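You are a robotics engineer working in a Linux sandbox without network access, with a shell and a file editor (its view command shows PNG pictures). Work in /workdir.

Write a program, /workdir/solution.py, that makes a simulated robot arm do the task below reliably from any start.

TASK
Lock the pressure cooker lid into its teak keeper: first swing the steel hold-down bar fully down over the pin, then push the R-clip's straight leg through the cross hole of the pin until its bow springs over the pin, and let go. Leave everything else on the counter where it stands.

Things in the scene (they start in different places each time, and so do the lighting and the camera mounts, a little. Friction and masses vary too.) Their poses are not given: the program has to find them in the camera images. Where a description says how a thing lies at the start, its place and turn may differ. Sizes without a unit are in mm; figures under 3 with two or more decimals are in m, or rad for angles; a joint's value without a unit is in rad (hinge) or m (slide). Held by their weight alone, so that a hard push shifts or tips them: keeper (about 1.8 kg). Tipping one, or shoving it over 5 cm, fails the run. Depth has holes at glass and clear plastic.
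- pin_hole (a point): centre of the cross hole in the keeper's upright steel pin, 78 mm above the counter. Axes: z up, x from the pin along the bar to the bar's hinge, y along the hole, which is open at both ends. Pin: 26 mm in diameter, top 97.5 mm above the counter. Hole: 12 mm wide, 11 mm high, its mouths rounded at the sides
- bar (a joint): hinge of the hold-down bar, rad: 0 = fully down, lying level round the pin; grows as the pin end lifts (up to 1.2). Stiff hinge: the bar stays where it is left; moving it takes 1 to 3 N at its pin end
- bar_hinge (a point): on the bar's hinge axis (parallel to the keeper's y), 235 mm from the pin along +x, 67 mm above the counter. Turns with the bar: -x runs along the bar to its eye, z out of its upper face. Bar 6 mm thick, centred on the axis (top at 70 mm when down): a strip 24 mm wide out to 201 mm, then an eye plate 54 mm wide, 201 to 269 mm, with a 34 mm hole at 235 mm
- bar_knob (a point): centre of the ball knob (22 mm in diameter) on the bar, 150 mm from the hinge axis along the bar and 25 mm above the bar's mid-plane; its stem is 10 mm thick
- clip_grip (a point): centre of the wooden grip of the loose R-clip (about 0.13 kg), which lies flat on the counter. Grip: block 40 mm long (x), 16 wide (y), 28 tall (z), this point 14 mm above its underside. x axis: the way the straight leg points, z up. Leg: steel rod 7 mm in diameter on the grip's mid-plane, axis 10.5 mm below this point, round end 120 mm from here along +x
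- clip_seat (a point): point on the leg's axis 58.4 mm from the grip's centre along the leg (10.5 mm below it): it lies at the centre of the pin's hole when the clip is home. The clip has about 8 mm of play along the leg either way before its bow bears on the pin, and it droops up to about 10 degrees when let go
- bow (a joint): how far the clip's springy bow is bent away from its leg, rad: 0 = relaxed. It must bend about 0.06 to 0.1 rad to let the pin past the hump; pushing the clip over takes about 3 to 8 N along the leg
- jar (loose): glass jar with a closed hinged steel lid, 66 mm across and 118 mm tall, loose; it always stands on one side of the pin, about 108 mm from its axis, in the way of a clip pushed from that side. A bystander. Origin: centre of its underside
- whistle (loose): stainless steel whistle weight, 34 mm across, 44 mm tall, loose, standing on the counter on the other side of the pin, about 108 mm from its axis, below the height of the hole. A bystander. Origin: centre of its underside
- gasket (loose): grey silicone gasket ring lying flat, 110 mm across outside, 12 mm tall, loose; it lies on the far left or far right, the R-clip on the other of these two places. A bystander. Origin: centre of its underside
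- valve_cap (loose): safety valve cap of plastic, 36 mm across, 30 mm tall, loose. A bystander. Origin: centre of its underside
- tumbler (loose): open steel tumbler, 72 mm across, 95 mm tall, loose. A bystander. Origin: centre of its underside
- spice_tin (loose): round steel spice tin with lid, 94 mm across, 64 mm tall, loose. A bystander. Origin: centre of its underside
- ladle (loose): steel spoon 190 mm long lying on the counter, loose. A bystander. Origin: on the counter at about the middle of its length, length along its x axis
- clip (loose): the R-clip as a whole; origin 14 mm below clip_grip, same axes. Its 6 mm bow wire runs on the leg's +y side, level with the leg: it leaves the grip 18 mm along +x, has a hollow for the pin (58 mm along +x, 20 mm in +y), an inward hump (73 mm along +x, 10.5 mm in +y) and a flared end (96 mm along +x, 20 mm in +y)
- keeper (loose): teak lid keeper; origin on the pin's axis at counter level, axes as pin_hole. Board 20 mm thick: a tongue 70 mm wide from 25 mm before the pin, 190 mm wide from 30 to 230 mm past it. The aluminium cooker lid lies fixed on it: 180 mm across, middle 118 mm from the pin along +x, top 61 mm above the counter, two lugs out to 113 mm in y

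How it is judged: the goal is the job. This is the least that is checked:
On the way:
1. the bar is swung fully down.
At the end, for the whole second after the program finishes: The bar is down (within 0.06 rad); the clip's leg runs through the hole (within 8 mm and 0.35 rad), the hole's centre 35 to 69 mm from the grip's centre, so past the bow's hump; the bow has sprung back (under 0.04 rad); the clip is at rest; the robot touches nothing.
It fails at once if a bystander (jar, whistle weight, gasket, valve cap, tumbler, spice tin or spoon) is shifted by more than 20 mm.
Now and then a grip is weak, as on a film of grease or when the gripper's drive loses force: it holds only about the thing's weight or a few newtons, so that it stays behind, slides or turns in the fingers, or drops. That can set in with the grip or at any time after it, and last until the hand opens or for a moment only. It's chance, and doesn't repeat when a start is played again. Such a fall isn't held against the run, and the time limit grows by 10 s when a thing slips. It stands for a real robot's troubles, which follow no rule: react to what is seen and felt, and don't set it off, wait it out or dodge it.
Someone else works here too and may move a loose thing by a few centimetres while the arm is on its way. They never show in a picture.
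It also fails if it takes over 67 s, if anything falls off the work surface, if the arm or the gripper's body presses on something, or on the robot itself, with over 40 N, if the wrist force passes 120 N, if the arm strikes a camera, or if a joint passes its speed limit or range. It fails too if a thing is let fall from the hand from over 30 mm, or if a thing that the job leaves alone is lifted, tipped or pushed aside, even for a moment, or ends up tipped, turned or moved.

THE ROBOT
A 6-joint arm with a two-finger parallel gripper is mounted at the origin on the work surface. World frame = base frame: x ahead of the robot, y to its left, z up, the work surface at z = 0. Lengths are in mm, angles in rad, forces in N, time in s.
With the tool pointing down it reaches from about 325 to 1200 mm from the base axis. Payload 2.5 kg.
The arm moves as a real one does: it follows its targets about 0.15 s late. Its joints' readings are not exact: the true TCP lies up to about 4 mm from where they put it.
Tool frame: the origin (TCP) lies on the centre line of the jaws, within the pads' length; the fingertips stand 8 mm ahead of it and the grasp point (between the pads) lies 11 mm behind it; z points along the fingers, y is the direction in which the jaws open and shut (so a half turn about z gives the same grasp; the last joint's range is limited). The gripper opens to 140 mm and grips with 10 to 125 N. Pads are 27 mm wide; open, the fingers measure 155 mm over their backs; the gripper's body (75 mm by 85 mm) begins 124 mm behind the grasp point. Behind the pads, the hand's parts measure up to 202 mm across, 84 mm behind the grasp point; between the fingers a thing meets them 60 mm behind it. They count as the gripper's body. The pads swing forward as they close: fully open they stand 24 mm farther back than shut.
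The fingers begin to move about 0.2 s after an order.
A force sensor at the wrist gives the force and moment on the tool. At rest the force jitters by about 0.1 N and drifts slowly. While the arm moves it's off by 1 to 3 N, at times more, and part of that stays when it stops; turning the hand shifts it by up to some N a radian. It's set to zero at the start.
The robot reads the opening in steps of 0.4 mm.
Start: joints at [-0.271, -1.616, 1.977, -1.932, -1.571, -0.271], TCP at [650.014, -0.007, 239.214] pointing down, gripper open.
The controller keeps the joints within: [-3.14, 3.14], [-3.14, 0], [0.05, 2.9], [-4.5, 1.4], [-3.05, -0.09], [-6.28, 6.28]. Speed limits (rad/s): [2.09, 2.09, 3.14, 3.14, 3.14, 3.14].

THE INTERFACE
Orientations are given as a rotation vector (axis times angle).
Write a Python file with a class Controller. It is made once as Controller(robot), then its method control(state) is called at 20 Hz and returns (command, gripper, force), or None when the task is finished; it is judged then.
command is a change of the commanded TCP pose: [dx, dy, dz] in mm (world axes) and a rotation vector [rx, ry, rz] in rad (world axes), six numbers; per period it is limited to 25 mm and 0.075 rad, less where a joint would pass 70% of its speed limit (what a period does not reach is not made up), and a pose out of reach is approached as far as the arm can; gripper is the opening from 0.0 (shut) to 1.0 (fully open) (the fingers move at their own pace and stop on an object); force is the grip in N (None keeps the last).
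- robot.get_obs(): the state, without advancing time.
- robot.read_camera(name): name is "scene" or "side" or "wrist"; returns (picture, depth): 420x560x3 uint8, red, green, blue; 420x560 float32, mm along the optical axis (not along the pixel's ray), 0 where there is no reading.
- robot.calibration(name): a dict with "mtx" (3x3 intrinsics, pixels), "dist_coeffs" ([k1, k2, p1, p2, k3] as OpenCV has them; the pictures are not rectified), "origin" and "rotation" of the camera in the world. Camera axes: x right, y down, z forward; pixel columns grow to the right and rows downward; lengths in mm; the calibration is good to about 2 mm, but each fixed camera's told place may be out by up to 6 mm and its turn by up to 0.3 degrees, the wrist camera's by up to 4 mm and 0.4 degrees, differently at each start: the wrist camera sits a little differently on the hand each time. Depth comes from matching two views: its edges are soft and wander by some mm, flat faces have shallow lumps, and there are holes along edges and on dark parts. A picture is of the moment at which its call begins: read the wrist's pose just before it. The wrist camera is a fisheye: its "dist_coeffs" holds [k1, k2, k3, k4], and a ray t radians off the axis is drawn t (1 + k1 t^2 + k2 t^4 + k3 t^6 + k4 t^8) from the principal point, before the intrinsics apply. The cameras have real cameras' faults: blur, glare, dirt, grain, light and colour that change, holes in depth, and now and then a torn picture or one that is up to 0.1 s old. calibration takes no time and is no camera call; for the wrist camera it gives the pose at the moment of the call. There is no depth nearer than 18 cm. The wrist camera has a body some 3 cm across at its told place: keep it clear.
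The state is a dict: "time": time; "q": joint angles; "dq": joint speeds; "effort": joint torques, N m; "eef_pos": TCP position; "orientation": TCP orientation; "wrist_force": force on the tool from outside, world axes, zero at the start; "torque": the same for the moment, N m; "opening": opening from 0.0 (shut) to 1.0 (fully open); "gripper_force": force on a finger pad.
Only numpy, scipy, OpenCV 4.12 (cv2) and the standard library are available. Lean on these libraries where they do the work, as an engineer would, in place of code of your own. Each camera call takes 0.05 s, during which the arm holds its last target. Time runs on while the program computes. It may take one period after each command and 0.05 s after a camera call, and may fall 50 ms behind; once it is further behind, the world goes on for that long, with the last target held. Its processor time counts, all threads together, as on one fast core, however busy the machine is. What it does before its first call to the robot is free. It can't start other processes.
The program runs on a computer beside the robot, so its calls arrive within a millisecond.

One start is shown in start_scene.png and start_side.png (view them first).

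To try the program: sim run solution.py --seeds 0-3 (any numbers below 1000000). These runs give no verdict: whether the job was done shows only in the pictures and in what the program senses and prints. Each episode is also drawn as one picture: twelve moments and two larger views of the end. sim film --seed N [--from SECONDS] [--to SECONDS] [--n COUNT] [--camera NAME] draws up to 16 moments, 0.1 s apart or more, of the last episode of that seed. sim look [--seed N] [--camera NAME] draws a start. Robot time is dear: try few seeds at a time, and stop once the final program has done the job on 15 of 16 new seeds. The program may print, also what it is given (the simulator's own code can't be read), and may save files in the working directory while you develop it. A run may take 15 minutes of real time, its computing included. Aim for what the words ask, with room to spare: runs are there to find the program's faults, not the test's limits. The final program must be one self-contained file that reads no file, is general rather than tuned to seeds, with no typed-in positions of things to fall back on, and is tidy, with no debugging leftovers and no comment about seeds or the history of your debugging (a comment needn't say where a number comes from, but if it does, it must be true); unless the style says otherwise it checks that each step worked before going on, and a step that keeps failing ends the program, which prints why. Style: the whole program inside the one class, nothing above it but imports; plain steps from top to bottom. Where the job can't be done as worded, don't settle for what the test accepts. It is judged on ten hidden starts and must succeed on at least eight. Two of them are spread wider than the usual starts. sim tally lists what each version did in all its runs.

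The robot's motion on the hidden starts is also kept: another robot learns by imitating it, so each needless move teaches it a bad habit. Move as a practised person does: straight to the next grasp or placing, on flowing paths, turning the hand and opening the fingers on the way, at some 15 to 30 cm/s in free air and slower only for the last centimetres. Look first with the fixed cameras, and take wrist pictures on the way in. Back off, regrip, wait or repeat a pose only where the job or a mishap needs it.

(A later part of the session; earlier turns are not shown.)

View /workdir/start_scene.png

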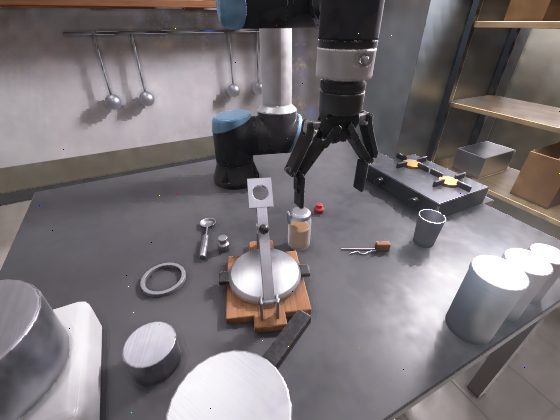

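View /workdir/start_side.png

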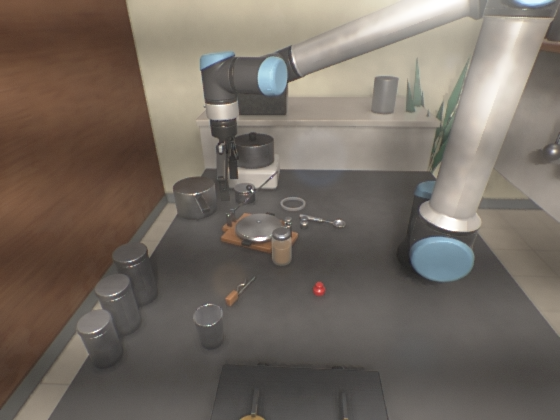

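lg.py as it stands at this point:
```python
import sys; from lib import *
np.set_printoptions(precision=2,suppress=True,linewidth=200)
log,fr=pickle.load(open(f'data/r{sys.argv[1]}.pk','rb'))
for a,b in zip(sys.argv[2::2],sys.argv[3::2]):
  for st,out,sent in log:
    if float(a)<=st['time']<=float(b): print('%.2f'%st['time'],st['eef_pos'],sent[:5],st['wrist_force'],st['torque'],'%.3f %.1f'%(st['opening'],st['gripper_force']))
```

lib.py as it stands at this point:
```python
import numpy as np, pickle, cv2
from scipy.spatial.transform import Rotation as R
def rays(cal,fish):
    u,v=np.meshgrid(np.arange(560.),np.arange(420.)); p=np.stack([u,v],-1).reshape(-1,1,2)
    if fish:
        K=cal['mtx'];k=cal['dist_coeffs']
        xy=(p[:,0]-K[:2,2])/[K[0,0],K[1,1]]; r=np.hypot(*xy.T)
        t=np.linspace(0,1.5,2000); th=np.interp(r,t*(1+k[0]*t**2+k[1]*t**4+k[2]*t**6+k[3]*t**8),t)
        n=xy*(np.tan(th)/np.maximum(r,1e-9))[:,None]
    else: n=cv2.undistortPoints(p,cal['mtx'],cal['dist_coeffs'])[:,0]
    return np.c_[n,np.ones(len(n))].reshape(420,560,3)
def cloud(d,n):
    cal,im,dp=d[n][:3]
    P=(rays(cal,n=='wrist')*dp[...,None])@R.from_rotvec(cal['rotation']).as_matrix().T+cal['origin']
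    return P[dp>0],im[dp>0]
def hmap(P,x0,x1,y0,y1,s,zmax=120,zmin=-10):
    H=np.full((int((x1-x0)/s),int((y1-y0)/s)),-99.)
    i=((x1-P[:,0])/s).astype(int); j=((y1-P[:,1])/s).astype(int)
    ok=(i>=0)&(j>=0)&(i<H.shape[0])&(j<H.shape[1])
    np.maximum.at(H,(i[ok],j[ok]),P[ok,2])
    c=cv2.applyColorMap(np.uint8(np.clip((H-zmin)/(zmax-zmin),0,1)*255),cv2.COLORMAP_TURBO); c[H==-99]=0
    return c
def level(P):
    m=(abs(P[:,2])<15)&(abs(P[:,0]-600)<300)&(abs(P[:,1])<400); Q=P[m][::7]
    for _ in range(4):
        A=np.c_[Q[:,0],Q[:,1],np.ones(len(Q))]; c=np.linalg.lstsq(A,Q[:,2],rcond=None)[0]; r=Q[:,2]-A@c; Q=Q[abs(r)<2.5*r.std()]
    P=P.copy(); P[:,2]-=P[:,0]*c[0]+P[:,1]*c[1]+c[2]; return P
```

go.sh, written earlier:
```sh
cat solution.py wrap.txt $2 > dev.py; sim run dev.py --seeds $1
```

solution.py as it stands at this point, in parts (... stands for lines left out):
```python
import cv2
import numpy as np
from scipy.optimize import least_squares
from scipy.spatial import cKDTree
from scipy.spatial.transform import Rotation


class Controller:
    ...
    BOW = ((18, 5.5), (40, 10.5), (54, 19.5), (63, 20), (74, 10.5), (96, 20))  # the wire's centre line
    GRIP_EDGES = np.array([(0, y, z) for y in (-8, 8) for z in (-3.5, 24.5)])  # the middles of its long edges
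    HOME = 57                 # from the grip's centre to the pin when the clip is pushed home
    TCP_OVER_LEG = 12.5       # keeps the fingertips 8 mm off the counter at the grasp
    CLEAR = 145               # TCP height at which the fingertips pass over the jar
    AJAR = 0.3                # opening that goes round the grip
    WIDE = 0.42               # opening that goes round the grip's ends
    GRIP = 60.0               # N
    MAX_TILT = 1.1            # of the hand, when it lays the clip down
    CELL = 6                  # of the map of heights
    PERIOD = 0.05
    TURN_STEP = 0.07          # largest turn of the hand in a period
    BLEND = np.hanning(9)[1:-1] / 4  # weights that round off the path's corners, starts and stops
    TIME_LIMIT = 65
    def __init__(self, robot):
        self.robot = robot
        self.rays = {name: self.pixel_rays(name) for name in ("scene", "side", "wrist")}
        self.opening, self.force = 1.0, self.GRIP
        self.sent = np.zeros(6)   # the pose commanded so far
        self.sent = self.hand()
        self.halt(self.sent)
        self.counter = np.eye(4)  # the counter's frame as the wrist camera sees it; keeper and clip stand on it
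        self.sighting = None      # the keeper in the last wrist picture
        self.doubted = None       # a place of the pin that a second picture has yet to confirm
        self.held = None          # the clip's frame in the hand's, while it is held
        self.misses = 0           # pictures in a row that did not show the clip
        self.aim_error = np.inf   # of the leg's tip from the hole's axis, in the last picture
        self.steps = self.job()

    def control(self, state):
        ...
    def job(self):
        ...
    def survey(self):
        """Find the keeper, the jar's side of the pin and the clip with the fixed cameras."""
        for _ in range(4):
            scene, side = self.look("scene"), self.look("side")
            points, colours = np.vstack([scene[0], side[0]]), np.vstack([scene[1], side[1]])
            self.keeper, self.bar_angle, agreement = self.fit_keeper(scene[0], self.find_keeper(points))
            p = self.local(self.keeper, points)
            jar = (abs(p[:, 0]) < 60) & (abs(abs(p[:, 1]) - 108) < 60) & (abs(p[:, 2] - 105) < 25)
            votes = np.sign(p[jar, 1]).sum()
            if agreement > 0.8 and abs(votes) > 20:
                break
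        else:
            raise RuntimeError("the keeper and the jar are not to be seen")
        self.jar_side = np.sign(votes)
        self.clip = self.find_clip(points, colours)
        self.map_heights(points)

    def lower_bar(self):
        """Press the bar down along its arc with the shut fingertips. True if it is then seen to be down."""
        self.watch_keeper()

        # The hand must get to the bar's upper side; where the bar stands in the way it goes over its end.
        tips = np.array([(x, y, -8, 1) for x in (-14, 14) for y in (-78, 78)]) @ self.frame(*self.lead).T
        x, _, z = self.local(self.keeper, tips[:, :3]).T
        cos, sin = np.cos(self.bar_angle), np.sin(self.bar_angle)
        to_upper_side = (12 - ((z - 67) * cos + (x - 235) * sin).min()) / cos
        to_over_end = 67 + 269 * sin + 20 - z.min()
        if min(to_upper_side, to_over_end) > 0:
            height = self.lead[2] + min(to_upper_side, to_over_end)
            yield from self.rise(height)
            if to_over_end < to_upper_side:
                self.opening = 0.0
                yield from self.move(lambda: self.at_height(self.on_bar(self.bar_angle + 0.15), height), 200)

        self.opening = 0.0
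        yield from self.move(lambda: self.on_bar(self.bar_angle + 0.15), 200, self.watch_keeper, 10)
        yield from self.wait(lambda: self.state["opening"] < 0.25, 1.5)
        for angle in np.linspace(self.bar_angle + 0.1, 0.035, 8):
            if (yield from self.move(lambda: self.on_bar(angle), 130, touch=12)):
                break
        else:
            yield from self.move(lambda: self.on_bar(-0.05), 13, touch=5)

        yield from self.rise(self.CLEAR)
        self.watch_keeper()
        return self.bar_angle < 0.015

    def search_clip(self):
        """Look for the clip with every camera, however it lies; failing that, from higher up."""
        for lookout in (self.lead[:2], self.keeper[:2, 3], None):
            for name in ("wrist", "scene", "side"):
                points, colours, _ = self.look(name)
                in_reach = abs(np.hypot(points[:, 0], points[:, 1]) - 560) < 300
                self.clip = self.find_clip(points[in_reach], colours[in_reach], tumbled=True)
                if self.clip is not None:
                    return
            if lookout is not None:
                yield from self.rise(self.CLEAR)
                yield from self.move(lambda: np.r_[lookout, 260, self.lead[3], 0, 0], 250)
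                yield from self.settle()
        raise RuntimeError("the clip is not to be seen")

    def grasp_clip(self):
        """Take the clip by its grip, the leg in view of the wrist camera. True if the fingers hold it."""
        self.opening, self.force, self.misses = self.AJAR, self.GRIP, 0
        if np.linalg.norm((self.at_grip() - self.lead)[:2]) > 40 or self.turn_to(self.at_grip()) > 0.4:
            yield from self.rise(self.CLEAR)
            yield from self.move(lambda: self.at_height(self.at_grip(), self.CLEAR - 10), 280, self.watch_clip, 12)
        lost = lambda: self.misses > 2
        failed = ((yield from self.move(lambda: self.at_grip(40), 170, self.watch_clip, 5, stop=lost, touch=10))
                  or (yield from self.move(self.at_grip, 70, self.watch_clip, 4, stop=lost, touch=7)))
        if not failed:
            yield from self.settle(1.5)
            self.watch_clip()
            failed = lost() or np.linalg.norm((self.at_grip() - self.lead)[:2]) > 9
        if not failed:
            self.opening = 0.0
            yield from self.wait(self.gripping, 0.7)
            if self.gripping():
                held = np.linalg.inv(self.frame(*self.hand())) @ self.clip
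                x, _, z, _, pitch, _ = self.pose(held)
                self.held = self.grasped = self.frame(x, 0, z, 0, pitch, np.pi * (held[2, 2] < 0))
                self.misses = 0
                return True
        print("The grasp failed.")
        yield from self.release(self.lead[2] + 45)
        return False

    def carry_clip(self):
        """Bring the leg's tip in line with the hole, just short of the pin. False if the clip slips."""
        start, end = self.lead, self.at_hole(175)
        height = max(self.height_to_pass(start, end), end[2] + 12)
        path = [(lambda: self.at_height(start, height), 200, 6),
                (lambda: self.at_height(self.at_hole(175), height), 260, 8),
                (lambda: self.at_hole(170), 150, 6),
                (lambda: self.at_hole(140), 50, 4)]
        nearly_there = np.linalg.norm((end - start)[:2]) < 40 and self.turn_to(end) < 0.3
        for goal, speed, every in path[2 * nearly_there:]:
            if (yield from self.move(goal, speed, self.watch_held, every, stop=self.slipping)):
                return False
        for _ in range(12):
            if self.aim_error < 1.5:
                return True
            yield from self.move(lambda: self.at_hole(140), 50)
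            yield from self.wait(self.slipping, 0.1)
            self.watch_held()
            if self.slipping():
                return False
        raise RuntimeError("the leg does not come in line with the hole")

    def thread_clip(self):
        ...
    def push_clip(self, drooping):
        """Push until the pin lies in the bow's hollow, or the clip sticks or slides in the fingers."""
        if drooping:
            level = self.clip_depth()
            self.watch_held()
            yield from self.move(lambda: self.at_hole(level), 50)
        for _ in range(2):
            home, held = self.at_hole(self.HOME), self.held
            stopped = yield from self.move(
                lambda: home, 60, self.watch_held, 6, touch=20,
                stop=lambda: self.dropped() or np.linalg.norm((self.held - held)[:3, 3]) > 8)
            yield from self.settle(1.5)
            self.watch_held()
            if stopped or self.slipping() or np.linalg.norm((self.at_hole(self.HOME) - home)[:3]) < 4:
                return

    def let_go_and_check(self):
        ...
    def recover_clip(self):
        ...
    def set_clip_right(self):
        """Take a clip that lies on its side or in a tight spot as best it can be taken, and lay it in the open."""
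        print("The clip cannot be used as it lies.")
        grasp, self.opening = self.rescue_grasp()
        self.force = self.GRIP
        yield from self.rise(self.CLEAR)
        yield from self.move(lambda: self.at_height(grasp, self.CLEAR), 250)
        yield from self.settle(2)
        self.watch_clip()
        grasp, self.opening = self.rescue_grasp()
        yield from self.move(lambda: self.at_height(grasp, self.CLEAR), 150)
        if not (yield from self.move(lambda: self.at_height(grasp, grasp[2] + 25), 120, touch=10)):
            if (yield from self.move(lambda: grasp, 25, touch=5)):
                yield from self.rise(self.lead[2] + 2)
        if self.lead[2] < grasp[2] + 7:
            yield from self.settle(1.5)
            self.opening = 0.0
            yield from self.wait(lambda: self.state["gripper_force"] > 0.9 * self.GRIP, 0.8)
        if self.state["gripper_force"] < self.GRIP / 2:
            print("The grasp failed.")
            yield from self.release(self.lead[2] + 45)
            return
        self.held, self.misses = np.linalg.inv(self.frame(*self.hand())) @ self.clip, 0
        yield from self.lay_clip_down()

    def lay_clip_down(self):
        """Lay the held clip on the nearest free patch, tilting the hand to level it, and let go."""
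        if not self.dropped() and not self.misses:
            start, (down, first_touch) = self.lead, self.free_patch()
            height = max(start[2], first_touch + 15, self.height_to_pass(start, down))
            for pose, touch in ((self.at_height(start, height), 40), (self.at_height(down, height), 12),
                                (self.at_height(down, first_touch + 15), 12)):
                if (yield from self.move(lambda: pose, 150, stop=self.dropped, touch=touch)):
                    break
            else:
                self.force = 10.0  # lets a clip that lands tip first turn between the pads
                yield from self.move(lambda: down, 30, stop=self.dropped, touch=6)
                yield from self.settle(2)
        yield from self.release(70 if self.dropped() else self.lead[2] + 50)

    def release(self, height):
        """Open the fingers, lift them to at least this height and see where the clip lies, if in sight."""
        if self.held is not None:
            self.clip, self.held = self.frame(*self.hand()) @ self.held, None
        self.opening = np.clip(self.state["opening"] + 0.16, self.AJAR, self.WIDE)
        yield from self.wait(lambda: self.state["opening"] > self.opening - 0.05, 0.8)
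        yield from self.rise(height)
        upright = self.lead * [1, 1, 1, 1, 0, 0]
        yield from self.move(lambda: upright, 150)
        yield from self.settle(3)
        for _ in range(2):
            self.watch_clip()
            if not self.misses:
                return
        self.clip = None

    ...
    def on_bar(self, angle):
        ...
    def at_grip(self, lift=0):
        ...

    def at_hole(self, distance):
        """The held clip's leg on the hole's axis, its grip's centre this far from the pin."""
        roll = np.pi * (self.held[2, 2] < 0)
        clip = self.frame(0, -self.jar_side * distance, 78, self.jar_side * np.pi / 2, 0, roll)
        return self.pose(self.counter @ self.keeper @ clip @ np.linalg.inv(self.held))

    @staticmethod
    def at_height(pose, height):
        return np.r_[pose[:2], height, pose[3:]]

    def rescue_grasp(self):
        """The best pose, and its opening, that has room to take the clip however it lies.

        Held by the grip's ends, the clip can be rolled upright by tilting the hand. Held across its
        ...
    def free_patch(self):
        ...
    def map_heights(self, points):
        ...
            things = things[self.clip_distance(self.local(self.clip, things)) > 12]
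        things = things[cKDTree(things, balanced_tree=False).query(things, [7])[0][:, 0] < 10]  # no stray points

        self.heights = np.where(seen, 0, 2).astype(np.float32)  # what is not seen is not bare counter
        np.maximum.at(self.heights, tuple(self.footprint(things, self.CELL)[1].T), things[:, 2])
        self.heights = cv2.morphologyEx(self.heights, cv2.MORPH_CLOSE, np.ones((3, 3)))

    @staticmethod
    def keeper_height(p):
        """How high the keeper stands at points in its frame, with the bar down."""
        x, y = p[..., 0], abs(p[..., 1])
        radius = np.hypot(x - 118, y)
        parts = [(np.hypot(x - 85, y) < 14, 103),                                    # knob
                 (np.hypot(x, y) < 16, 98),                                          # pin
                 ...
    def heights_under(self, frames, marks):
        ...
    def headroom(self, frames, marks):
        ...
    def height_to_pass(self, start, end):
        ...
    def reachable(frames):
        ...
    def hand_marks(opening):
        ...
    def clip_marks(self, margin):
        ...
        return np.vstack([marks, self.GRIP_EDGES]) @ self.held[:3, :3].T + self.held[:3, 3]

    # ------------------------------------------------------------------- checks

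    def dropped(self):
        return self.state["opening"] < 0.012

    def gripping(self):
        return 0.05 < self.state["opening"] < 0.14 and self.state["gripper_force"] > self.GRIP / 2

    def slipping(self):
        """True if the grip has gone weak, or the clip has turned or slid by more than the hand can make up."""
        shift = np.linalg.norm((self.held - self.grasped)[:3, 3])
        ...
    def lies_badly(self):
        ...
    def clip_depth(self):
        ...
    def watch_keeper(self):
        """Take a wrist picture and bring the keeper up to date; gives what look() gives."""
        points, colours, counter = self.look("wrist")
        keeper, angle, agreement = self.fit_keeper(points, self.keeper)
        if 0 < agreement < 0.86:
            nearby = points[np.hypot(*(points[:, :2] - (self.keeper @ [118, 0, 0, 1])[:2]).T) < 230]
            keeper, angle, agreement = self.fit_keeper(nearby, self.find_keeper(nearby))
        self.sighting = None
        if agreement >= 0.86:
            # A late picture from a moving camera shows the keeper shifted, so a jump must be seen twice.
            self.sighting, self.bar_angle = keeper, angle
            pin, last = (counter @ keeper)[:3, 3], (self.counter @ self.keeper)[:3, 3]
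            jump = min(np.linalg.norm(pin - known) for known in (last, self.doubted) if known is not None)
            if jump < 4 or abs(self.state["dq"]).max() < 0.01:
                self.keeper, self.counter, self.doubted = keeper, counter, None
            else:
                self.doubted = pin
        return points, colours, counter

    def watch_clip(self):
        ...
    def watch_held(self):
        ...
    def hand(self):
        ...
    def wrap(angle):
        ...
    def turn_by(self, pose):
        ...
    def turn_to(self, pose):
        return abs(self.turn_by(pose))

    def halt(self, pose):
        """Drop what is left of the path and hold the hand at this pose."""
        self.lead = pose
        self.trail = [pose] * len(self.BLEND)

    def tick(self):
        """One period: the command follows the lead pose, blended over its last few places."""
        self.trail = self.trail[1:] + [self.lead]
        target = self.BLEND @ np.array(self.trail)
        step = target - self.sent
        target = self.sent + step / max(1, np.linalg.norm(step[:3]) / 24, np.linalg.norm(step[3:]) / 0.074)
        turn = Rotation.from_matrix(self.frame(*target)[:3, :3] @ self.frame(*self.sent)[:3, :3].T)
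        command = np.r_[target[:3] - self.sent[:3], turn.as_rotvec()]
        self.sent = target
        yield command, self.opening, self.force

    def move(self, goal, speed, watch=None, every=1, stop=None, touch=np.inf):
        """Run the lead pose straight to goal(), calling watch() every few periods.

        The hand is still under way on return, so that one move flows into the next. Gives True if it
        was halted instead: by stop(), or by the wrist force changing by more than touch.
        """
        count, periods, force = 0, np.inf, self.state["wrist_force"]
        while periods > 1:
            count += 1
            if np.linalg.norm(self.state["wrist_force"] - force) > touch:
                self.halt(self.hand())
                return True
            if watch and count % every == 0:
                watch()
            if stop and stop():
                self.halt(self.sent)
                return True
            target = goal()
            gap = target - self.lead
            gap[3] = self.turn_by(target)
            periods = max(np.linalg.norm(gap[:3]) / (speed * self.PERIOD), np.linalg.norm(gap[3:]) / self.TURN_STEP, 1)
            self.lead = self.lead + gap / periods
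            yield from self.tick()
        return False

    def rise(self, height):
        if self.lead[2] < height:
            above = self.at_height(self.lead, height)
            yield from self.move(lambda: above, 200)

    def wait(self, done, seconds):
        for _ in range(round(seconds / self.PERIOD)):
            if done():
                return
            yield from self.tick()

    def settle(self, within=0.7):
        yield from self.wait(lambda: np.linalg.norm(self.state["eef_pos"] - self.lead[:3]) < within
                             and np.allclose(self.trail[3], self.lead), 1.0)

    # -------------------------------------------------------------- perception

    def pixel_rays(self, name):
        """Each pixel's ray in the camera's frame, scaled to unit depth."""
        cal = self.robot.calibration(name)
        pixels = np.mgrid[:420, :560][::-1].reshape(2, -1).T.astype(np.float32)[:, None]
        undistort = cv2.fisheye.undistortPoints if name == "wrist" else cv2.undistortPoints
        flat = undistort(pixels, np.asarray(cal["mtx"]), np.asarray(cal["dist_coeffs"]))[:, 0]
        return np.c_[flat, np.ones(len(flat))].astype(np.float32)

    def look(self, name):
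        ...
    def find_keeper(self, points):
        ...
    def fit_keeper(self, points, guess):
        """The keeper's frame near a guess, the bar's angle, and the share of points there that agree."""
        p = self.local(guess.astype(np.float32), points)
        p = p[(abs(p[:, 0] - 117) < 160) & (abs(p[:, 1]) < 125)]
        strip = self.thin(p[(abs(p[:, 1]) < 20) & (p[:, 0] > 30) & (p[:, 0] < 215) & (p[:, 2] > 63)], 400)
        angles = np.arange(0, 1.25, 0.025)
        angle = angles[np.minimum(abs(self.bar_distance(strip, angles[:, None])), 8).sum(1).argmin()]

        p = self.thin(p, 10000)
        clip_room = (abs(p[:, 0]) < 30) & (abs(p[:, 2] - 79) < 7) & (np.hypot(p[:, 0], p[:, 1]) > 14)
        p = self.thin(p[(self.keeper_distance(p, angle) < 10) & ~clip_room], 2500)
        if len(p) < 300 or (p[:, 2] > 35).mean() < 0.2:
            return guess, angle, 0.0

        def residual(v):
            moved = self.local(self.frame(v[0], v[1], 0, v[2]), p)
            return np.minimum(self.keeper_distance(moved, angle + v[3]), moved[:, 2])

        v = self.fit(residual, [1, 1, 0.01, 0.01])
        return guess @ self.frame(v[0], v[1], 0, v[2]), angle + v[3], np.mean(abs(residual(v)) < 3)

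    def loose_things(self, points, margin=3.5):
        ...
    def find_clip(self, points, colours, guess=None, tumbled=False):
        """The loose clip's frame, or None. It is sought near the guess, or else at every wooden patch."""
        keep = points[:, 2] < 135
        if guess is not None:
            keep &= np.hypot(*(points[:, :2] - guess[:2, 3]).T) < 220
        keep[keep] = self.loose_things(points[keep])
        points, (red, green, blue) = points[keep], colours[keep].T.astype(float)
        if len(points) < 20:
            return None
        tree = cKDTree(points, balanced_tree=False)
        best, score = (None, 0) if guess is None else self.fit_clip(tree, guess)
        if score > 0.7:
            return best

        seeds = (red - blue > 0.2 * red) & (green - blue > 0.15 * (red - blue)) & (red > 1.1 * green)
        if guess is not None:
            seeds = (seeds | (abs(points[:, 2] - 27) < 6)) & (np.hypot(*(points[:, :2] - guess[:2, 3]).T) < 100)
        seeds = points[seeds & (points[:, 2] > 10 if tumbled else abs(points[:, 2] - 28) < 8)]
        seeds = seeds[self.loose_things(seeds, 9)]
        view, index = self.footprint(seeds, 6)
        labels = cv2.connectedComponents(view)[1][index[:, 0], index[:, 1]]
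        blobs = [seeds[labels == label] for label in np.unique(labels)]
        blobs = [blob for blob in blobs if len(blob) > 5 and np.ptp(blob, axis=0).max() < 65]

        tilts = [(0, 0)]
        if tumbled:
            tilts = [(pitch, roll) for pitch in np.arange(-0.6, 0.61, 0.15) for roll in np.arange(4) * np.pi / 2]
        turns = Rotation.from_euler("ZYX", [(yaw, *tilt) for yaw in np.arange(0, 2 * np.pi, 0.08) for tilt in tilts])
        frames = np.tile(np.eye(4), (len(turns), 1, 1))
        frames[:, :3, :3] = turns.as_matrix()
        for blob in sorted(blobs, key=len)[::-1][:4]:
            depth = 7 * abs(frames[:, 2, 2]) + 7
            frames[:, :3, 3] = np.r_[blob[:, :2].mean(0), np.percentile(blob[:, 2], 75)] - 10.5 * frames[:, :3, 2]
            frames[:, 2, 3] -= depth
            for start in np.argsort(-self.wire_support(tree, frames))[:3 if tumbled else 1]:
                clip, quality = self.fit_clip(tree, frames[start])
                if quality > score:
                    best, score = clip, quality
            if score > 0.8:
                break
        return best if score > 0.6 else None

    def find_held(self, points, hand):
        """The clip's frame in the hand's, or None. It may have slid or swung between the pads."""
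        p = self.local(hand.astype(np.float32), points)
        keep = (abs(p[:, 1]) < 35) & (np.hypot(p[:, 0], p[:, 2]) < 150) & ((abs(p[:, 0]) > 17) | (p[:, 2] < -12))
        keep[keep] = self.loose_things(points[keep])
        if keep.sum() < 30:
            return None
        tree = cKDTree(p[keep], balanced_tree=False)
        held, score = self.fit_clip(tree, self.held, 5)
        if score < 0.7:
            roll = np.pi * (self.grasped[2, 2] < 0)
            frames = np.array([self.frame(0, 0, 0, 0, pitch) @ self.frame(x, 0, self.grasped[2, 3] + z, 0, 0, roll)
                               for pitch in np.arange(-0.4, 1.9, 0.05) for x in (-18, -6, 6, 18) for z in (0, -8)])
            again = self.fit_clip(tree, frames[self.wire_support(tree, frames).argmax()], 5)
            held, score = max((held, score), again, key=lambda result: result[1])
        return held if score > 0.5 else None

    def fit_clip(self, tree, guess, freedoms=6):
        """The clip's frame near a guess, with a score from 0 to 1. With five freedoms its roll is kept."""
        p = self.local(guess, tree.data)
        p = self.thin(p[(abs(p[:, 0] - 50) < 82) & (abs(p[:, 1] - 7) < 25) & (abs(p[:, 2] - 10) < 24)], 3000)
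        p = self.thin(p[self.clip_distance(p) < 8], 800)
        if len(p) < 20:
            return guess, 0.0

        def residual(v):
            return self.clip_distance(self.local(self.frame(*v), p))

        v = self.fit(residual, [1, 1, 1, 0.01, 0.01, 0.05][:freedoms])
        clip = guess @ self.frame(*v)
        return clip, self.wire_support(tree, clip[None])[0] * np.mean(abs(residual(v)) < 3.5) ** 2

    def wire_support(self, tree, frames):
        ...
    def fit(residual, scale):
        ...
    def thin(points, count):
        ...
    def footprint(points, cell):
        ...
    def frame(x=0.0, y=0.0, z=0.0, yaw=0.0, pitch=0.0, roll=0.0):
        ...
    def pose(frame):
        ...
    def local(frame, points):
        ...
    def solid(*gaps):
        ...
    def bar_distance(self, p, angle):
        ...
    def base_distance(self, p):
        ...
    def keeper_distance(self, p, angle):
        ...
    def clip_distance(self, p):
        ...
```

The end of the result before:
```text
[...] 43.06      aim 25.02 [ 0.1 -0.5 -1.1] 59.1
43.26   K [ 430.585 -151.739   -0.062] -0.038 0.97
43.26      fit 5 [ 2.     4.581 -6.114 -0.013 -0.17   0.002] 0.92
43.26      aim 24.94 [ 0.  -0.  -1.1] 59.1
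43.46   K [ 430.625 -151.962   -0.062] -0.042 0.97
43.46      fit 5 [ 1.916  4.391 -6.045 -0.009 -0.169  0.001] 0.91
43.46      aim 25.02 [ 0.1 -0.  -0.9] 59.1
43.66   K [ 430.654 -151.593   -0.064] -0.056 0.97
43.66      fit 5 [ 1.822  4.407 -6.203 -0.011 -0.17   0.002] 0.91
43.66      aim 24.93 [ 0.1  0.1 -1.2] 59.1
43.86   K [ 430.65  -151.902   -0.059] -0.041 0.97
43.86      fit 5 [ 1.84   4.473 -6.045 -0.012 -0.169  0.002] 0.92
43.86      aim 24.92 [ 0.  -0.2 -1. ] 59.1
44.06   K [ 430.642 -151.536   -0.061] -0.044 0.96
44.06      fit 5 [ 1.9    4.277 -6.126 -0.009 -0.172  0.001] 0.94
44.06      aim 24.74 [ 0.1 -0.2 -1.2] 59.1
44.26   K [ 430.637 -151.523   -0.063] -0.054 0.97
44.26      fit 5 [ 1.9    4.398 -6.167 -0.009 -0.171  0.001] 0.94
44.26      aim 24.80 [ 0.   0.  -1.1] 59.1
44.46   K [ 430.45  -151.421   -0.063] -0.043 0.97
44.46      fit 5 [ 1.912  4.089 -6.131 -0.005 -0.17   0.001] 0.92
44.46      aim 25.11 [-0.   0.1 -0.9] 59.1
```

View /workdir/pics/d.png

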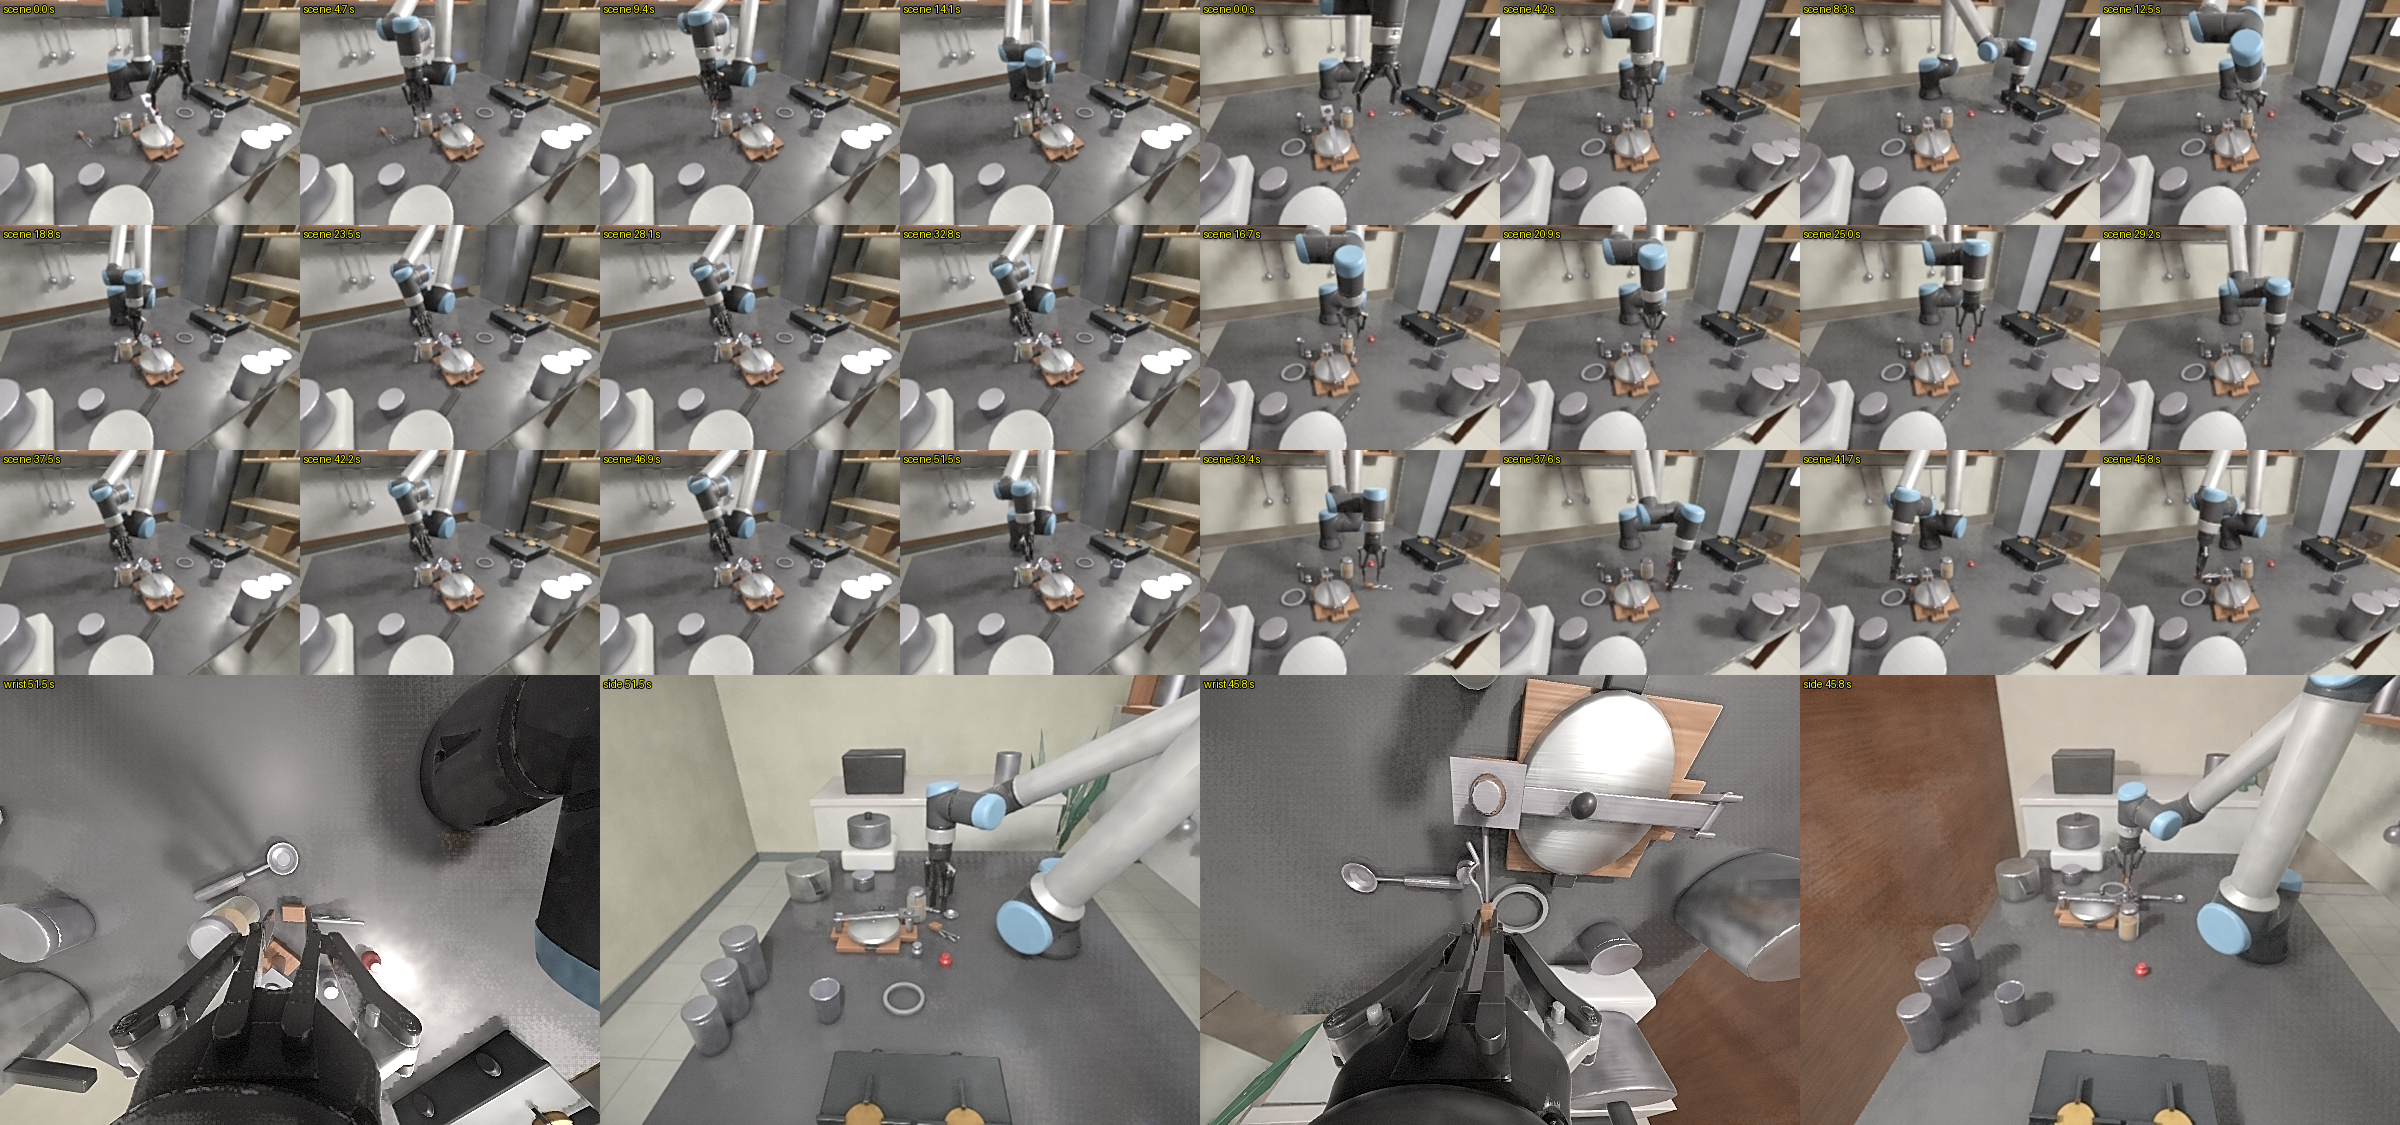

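```bash
cd /workdir; awk '$1>14.5 && $1<26' data/r6673.txt; python3 lg.py 6673 17 19.7 | awk 'NR%3==0'; sim film --seed 20 --from 16.5 --to 20 --camera side --n 8; cat > t5.py <<'E'
from lib import *
log,fr=pickle.load(open('data/r6673.pk','rb'));o=[]
for t in (19.6,22,25.9):
    n,cal,im,dp,st=min([f for f in fr if f[0]=='wrist'],key=lambda f:abs(f[4]['time']-t))
    P,_=cloud({n:(cal,np.zeros((420,560,3)),dp/10.)},n); P=level(P)
    o.append(np.vstack([cv2.resize(hmap(P,260,470,-170,110,1.5,45,0),(560,420),interpolation=0),cv2.imdecode(im,1)[...,::-1]]))
cv2.imwrite('pics/d.png',np.hstack(o))
E
python3 t5.py
```

View /workdir/pics/d.png

```text
14.58 >> lay_clip_down
14.58 pass [361.913 -15.727  13.861  -0.397   0.191   0.   ] [341.913 -15.727  13.001  -0.897  -0.      0.   ] 150.4287985251798
19.61   K [455.348 -17.089   0.011] 0.021 0.98
19.61      fit 6 [375.228 -56.889  25.59    2.251  -0.025  -1.522] 0.68
19.61 << lay_clip_down None
19.61 << set_clip_right None
19.61 room [20.106] [375.228 -56.889  25.59    2.251  -0.025  -1.522] True
19.61 >> set_clip_right
20.76   K [455.371 -17.572   0.011] 0.103 0.97
20.76      fit 6 [376.124 -54.852  25.063   2.278  -0.052  -1.473] 0.76
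25.86   K [454.972 -19.274   0.012] -0.004 0.92
25.86      fit 6 [376.826 -54.956  26.131   2.283  -0.052  -1.553] 0.71
25.86 << set_clip_right None
25.86 room [20.322] [376.826 -54.956  26.131   2.283  -0.052  -1.553] True
25.86 >> set_clip_right
17.11 [342.01 -15.78  51.95] [341.91 -15.73  31.5   -0.9   -0.  ] [ 0.66  0.07 -1.49] [ 0.01 -0.01  0.01] 0.023 57.4
17.26 [341.81 -15.66  35.64] [341.91 -15.73  26.08  -0.9   -0.  ] [ 0.85 -0.18 -2.31] [ 0.01 -0.01  0.  ] 0.023 57.4
17.41 [341.72 -15.6   27.69] [341.91 -15.73  21.58  -0.9   -0.  ] [ 0.95 -0.22 -1.93] [ 0.02 -0.01  0.  ] 0.023 57.4
17.56 [341.79 -15.64  22.76] [341.91 -15.73  17.09  -0.9   -0.  ] [ 0.69  0.16 -0.97] [ 0.02  0.   -0.  ] 0.023 57.4
17.71 [341.81 -15.65  18.25] [341.91 -15.73  13.7   -0.9   -0.  ] [ 0.46  0.08 -1.56] [ 0.02  0.01 -0.  ] 0.023 57.4
17.86 [342.65 -16.21  15.42] [341.91 -15.73  13.    -0.9   -0.  ] [-3.99  2.8  25.83] [1.27 1.93 0.02] 0.023 59.1
18.01 [343.62 -16.73  14.81] [341.91 -15.73  13.    -0.9   -0.  ] [-3.41  3.78 34.58] [1.77 1.82 0.02] 0.023 59.9
18.16 [343.74 -16.81  14.68] [341.91 -15.73  13.    -0.9   -0.  ] [-4.16  4.01 36.13] [1.89 2.06 0.  ] 0.023 60.0
18.31 [343.76 -16.81  14.67] [341.91 -15.73  13.    -0.9   -0.  ] [-4.3   4.32 36.6 ] [1.92 2.12 0.01] 0.023 60.0
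18.46 [343.76 -16.82  14.67] [341.91 -15.73  13.    -0.9   -0.  ] [-4.25  4.02 36.49] [1.92 2.11 0.01] 0.023 60.0
18.61 [343.76 -16.82  14.67] [341.91 -15.73  13.    -0.9   -0.  ] [-4.48  4.08 36.37] [1.93 2.12 0.01] 0.023 60.0
18.76 [343.76 -16.81  14.67] [341.91 -15.73  13.    -0.9   -0.  ] [-4.48  4.11 36.32] [1.93 2.12 0.01] 0.023 60.0
18.91 [342.26 -15.94  13.35] [341.91 -15.73  13.    -0.9   -0.  ] [ 0.4   0.49 -0.47] [ 0.03  0.03 -0.  ] 0.182 0.0
19.06 [341.9  -15.72  13.08] [341.91 -15.73  18.73  -0.9   -0.  ] [ 0.51  0.04 -0.39] [-0.01 -0.01  0.01] 0.301 0.0
19.21 [341.69 -15.6   17.54] [341.91 -15.73  42.63  -0.9   -0.  ] [ 0.83  0.07 -1.62] [ 0.01 -0.01  0.01] 0.301 0.0
19.36 [341.9  -15.73  36.1 ] [341.91 -15.73  61.02  -0.9   -0.  ] [-1.05  0.5   0.95] [ 0.   -0.    0.01] 0.301 0.0
19.51 [342.35 -15.99  55.72] [341.91 -15.73  63.    -0.9    0.  ] [0.57 0.16 1.44] [-0.01 -0.01 -0.  ] 0.301 0.0
picture: /workdir/pics/part_2_20.png
```

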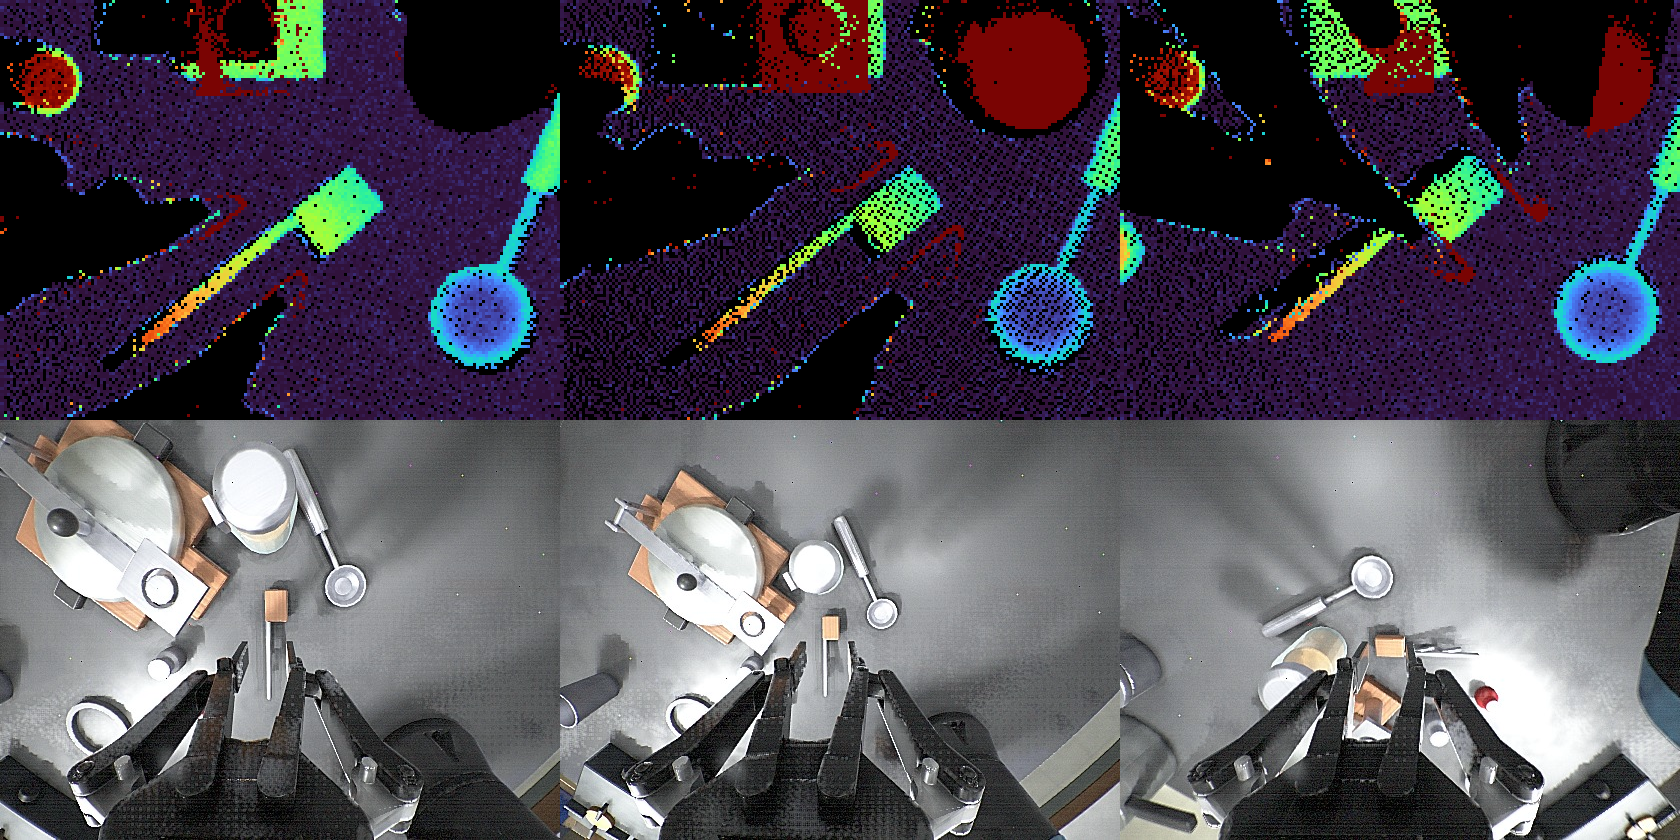

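```bash
cd /workdir; python3 - <<'E'
s=open('solution.py').read()
def rep(a,b,n=1):
    global s
    assert s.count(a)>=1,a
    s=s.replace(a,b)
def section(start,end,new):
    global s
    i=s.index(start); j=s.index(end,i); s=s[:i]+new+s[j:]

section("    def tick(self)","    # -------------------------------------------------------------- perception",'''    def tick(self):
        """One period: the command follows the lead pose, blended over its last few places."""
        if self.idle > 8 and np.linalg.norm(self.state["wrist_force"]) < 8:
            hand = self.hand()
            if np.linalg.norm((hand - self.sent) * [1, 1, 1, 100, 100, 100]) > 2:
                self.sent = hand  # the arm does not make up what a joint's limit cut off a command
        self.trail = self.trail[1:] + [self.lead]
        step = self.BLEND @ np.array(self.trail) - self.sent
        step /= max(1, np.linalg.norm(step[:3]) / 24, np.linalg.norm(step[3:]) / 0.074)
        turn = Rotation.from_matrix(self.frame(*self.sent + step)[:3, :3] @ self.frame(*self.sent)[:3, :3].T)
        self.sent = self.sent + step
        self.idle = self.idle + 1 if np.linalg.norm(step * [1, 1, 1, 100, 100, 100]) < 0.3 else 0
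        yield np.r_[step[:3], turn.as_rotvec()], self.opening, self.GRIP

    def move(self, goal, speed, watch=None, every=1, stop=None, touch=np.inf, within=None):
        """Run the lead pose straight to goal(), calling watch() every few periods.

        The hand is still under way on return, so that one move flows into the next, unless it is to
        arrive within some distance. Gives True if it was halted instead: by stop(), or by the wrist
        force changing by more than touch.
        """
        force, waited = self.state["wrist_force"], 0
        for count in itertools.count(1):
            if np.linalg.norm(self.state["wrist_force"] - force) > touch:
                self.halt(self.hand())
                return True
            if watch and count % every == 0:
                watch()
            if stop and stop():
                self.halt(self.sent)
                return True
            target = goal()
            gap = target - self.lead
            gap[3] = self.turn_by(target)
            turn_step = self.TURN_STEP * max(0.4, np.cos(np.hypot(*self.lead[4:])))
            periods = max(np.linalg.norm(gap[:3]) / (speed * self.PERIOD), np.linalg.norm(gap[3:]) / turn_step, 1)
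            self.lead = self.lead + gap / periods
            yield from self.tick()
            if periods == 1:
                waited += 1
                if within is None or waited > 30:
                    return False
                if np.linalg.norm((self.hand() - self.lead) * [1, 1, 1, 100, 100, 100]) < within:
                    return False

    def rise(self, height):
        if self.lead[2] < height:
            above = self.at_height(self.lead, height)
            yield from self.move(lambda: above, 200)

    def wait(self, done, seconds):
        for _ in range(round(seconds / self.PERIOD)):
            if done():
                return
            yield from self.tick()

''')
rep("import cv2\n","import itertools\n\nimport cv2\n")
rep("        self.opening, self.force = 1.0, self.GRIP\n","        self.opening = 1.0\n        self.idle = 0             # periods for which the command has stood still\n")
rep("""self.lead[3], 0, 0], 250)
                yield from self.settle()
""","""self.lead[3], 0, 0], 250, within=1)
""")
rep("self.opening, self.force, self.misses = self.AJAR, self.GRIP, 0","self.opening, self.misses = self.AJAR, 0")
section("        lost = lambda","            self.opening = 0.0\n            yield from self.wait(self.gripping",'''        if not ((yield from self.move(lambda: self.at_grip(40), 170, self.watch_clip, 6, self.lost, touch=10))
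                or (yield from self.move(self.at_grip, 70, self.watch_clip, 6, self.lost, touch=7, within=3))):
''')
rep('''    def gripping(self):''','''    def lost(self):
        return self.misses > 2

    def gripping(self):''')
section("            stopped = yield from self.move(\n                lambda: home","            self.watch_held()\n            if stopped",'''            stopped = yield from self.move(
                lambda: home, 60, self.watch_held, 6, touch=20, within=2,
                stop=lambda: self.dropped() or np.linalg.norm((self.held - held)[:3, 3]) > 8)
''')
rep("        self.force = self.GRIP\n","")
rep("""self.CLEAR), 250)
        yield from self.settle(2)
""","""self.CLEAR), 250, within=2)
""")
rep('''            if (yield from self.move(lambda: grasp, 25, touch=5)):''','''            if (yield from self.move(lambda: grasp, 25, touch=5, within=1.5)):''')
rep("            yield from self.settle(1.5)\n            self.opening = 0.0","            self.opening = 0.0")
section("                self.force = 10.0","        yield from self.release(70",'''                yield from self.move(lambda: down, 20, stop=self.dropped, touch=4, within=1.5)
''')
rep("""upright, 150)
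        yield from self.settle(3)
""","""upright, 150, within=4)
""")
rep("        yield from self.rise(height)\n        upright = self.lead * [1, 1, 1, 1, 0, 0]","        yield from self.rise(height)\n        upright = self.lead * [1, 1, 1, 1, 0, 0]")
section("    def fit_clip","    @staticmethod\n    def fit(",'''    def fit_clip(self, tree, clip, held=False):
        """The clip's frame near a guess, with a score from 0 to 1. A held clip keeps its roll and hides its grip."""
        def residual(v):
            return self.clip_distance(self.local(self.frame(*v), p))

        for _ in range(3):
            p = self.local(clip, tree.data)
            p = self.thin(p[(abs(p[:, 0] - 50) < 82) & (abs(p[:, 1] - 7) < 28) & (abs(p[:, 2] - 10) < 26)], 3000)
            p = self.thin(p[self.clip_distance(p) < 9], 800)
            if len(p) < 20:
                return clip, 0.0
            v = self.fit(residual, [1, 1, 1, 0.01, 0.01, 0.05][:5 if held else 6])
            clip = clip @ self.frame(*v)
            if np.linalg.norm(v * [1, 1, 1, 100, 100, 20][:len(v)]) < 4:
                break
        score = self.wire_support(tree, clip[None])[0] * np.mean(abs(residual(v)) < 3.5) ** 2
        return clip, score if held else score * self.grip_support(tree, clip)

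    def wire_support(self, tree, frames):
        """For each of these clip frames, the share of its leg and bow that has points on it."""
        leg = [(x, 0, 0) for x in range(28, 120, 8)]
        bow = [(x, np.interp(x, *zip(*self.BOW)), 0) for x in range(40, 97, 8)]
        return self.support(tree, frames, leg + bow)

    def grip_support(self, tree, clip):
        """The share of the grip's best seen long face that has points on it."""
        faces = (((-4, 24.5), (4, 24.5)), ((-4, -3.5), (4, -3.5)), ((8, 3), (8, 18)), ((-8, 3), (-8, 18)))
        return max(self.support(tree, clip[None], [(x, y, z) for x in (-14, 0, 14) for y, z in face])[0] for face in faces)

    @staticmethod
    def support(tree, frames, marks):
        spots = np.array(marks) @ frames[:, :3, :3].transpose(0, 2, 1) + frames[:, None, :3, 3]
        return np.clip((8 - tree.query(spots, distance_upper_bound=8)[0]) / 4, 0, 1).mean(1)

''')
rep("self.fit_clip(tree, self.held, 5)","self.fit_clip(tree, self.held, held=True)")
rep(".argmax()], 5)",".argmax()], held=True)")
rep("        if score > 0.7:\n            return best\n","        if score > 0.75:\n            return best\n")
# bar angle only counts when the bar is seen
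rep('''        return guess @ self.frame(v[0], v[1], 0, v[2]), angle + v[3], np.mean(abs(residual(v)) < 3)''',
'''        bar_seen = np.sum((abs(self.bar_distance(p, angle + v[3])) < 3) & (p[:, 0] < 150)) > 40
        angle, agreement = angle + v[3] if bar_seen else None, np.mean(abs(residual(v)) < 3)
        return guess @ self.frame(v[0], v[1], 0, v[2]), angle, agreement''')
rep("return guess, angle, 0.0","return guess, None, 0.0")
rep("the bar's angle, and the share","the bar's angle if it shows, and the share")
rep("if agreement > 0.8 and abs(votes) > 20:","if agreement > 0.8 and self.bar_angle is not None and abs(votes) > 20:")
rep("            self.sighting, self.bar_angle = keeper, angle\n","            self.sighting, self.bar_angle = keeper, self.bar_angle if angle is None else angle\n")
assert 'settle' not in s and 'self.force' not in s
open('solution.py','w').write(s)
s=open('wrap.txt').read()
rep("def fit_clip(s,t,g,f=6):\n        r=super().fit_clip(t,g,f); s.say('     fit',f,","def fit_clip(s,t,g,held=False):\n        r=super().fit_clip(t,g,held); s.say('     fit',held,")
rep("'%.3f %.2f'%r[1:]","'%.3f %.2f'%(9 if r[1] is None else r[1],r[2])")
open('wrap.txt','w').write(s)
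E
bash go.sh 20-21 drop.txt;  bash go.sh 25-28 drop.txt
```

```text
seed 20: ran (56.77 s, 2.37 s of it while the program computed)
  peaks (forces smoothed over 0.04 s; joint_speed as a share of its limit): {'wrist_N': 28.08, 'joint_speed': 0.67}; upsets: ['clip was moved 26 mm at 4.7 s']
  printed:
    tag 6673
    TEST loosen at 9.37 [ 378.125 -135.114  159.465]
    The clip has slipped.
    The clip cannot be used as it lies.
    The clip cannot be used as it lies.
    The grasp failed.
    The clip cannot be used as it lies.
    The clip cannot be used as it lies.
    The bar is down and the clip is home.
    tag 6673 t 55.4 lower@0.1 grasp@3.8 carry@7.3 recover@9.6 lay@9.8 search@10.5 set@10.5 lay@14.2 set@18.5 search@24.4 set@27.2 lay@31.3 set@35.5 lay@40.2 grasp@45.4 carry@49.0 thread@52.4 push@53.2 let@54.4 depth 59.19849348067288 bar -0.002 pics 52 weak ticks 1
seed 21: ran (29.34 s, 0.64 s of it while the program computed)
  peaks (forces smoothed over 0.04 s; joint_speed as a share of its limit): {'wrist_N': 28.69, 'joint_speed': 0.44}
  printed:
    tag 5568
    TEST loosen at 8.16 [ 553.1   -261.684   97.937]
    The clip has slipped.
    The clip cannot be used as it lies.
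    The bar is down and the clip is home.
    tag 5568 t 28.0 lower@0.1 grasp@3.7 carry@6.9 recover@7.2 carry@7.4 recover@8.4 lay@8.6 search@9.6 set@9.6 lay@14.1 grasp@18.9 carry@22.5 thread@25.0 push@25.8 let@27.0 depth 58.96629354747532 bar -0.001 pics 36 weak ticks 1
seed 20 drawn, picture: /workdir/pics/film_48_20.png
seed 21 drawn, picture: /workdir/pics/film_48_21.png
2 run
seed 25: ran (41.4 s, 0.95 s of it while the program computed)
  peaks (forces smoothed over 0.04 s; joint_speed as a share of its limit): {'wrist_N': 32.73, 'joint_speed': 0.51}
  printed:
    tag 6197
    TEST loosen at 10.05 [442.063 135.926 161.148]
    The clip has slipped.
    The clip cannot be used as it lies.
    The clip cannot be used as it lies.
    The bar is down and the clip is home.
    tag 6197 t 40.0 lower@0.1 grasp@3.6 carry@7.8 recover@10.3 lay@10.5 search@11.5 set@11.5 lay@15.1 set@19.6 lay@24.4 grasp@29.6 carry@33.2 thread@37.1 push@37.9 let@39.1 depth 57.41791669139569 bar -0.001 pics 46 weak ticks 0
seed 26: ran (20.11 s, 0.31 s of it while the program computed)
  peaks (forces smoothed over 0.04 s; joint_speed as a share of its limit): {'wrist_N': 28.15, 'joint_speed': 0.44}
  printed:
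    tag 6511
    TEST loosen at 9.21 [469.84  252.314 108.597]
    The clip has slipped.
    The bar is down and the clip is home.
    tag 6511 t 18.8 lower@0.1 grasp@4.2 carry@7.7 recover@9.5 lay@9.7 grasp@10.8 carry@13.0 thread@15.7 push@16.6 let@17.8 depth 55.49258888743962 bar -0.001 pics 33 weak ticks 0
seed 27: ran (15.31 s, 0.36 s of it while the program computed)
  peaks (forces smoothed over 0.04 s; joint_speed as a share of its limit): {'wrist_N': 30.18, 'joint_speed': 0.54}; upsets: ['clip was moved 32 mm at 2.5 s']
  printed:
    tag 7327
    The bar is down and the clip is home.
    tag 7327 t 14.0 lower@0.1 grasp@4.2 carry@8.5 thread@11.0 push@11.8 let@13.0 depth 59.09822104088231 bar -0.000 pics 22 weak ticks 0
seed 28: ran (18.87 s, 0.23 s of it while the program computed)
  peaks (forces smoothed over 0.04 s; joint_speed as a share of its limit): {'wrist_N': 29.38, 'joint_speed': 0.43}
  printed:
    tag 5158
    TEST loosen at 8.43 [ 577.154 -157.354  102.398]
    The clip has slipped.
    The bar is down and the clip is home.
    tag 5158 t 17.5 lower@0.1 grasp@3.2 carry@6.9 recover@8.7 lay@8.9 grasp@10.0 carry@12.1 thread@14.6 push@15.3 let@16.6 depth 58.08984373255633 bar -0.001 pics 33 weak ticks 0
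seed 25 drawn, picture: /workdir/pics/film_52_25.png
seed 26 drawn, picture: /workdir/pics/film_52_26.png
seed 27 drawn, picture: /workdir/pics/film_52_27.png
seed 28 drawn, picture: /workdir/pics/film_52_28.png
4 run
```

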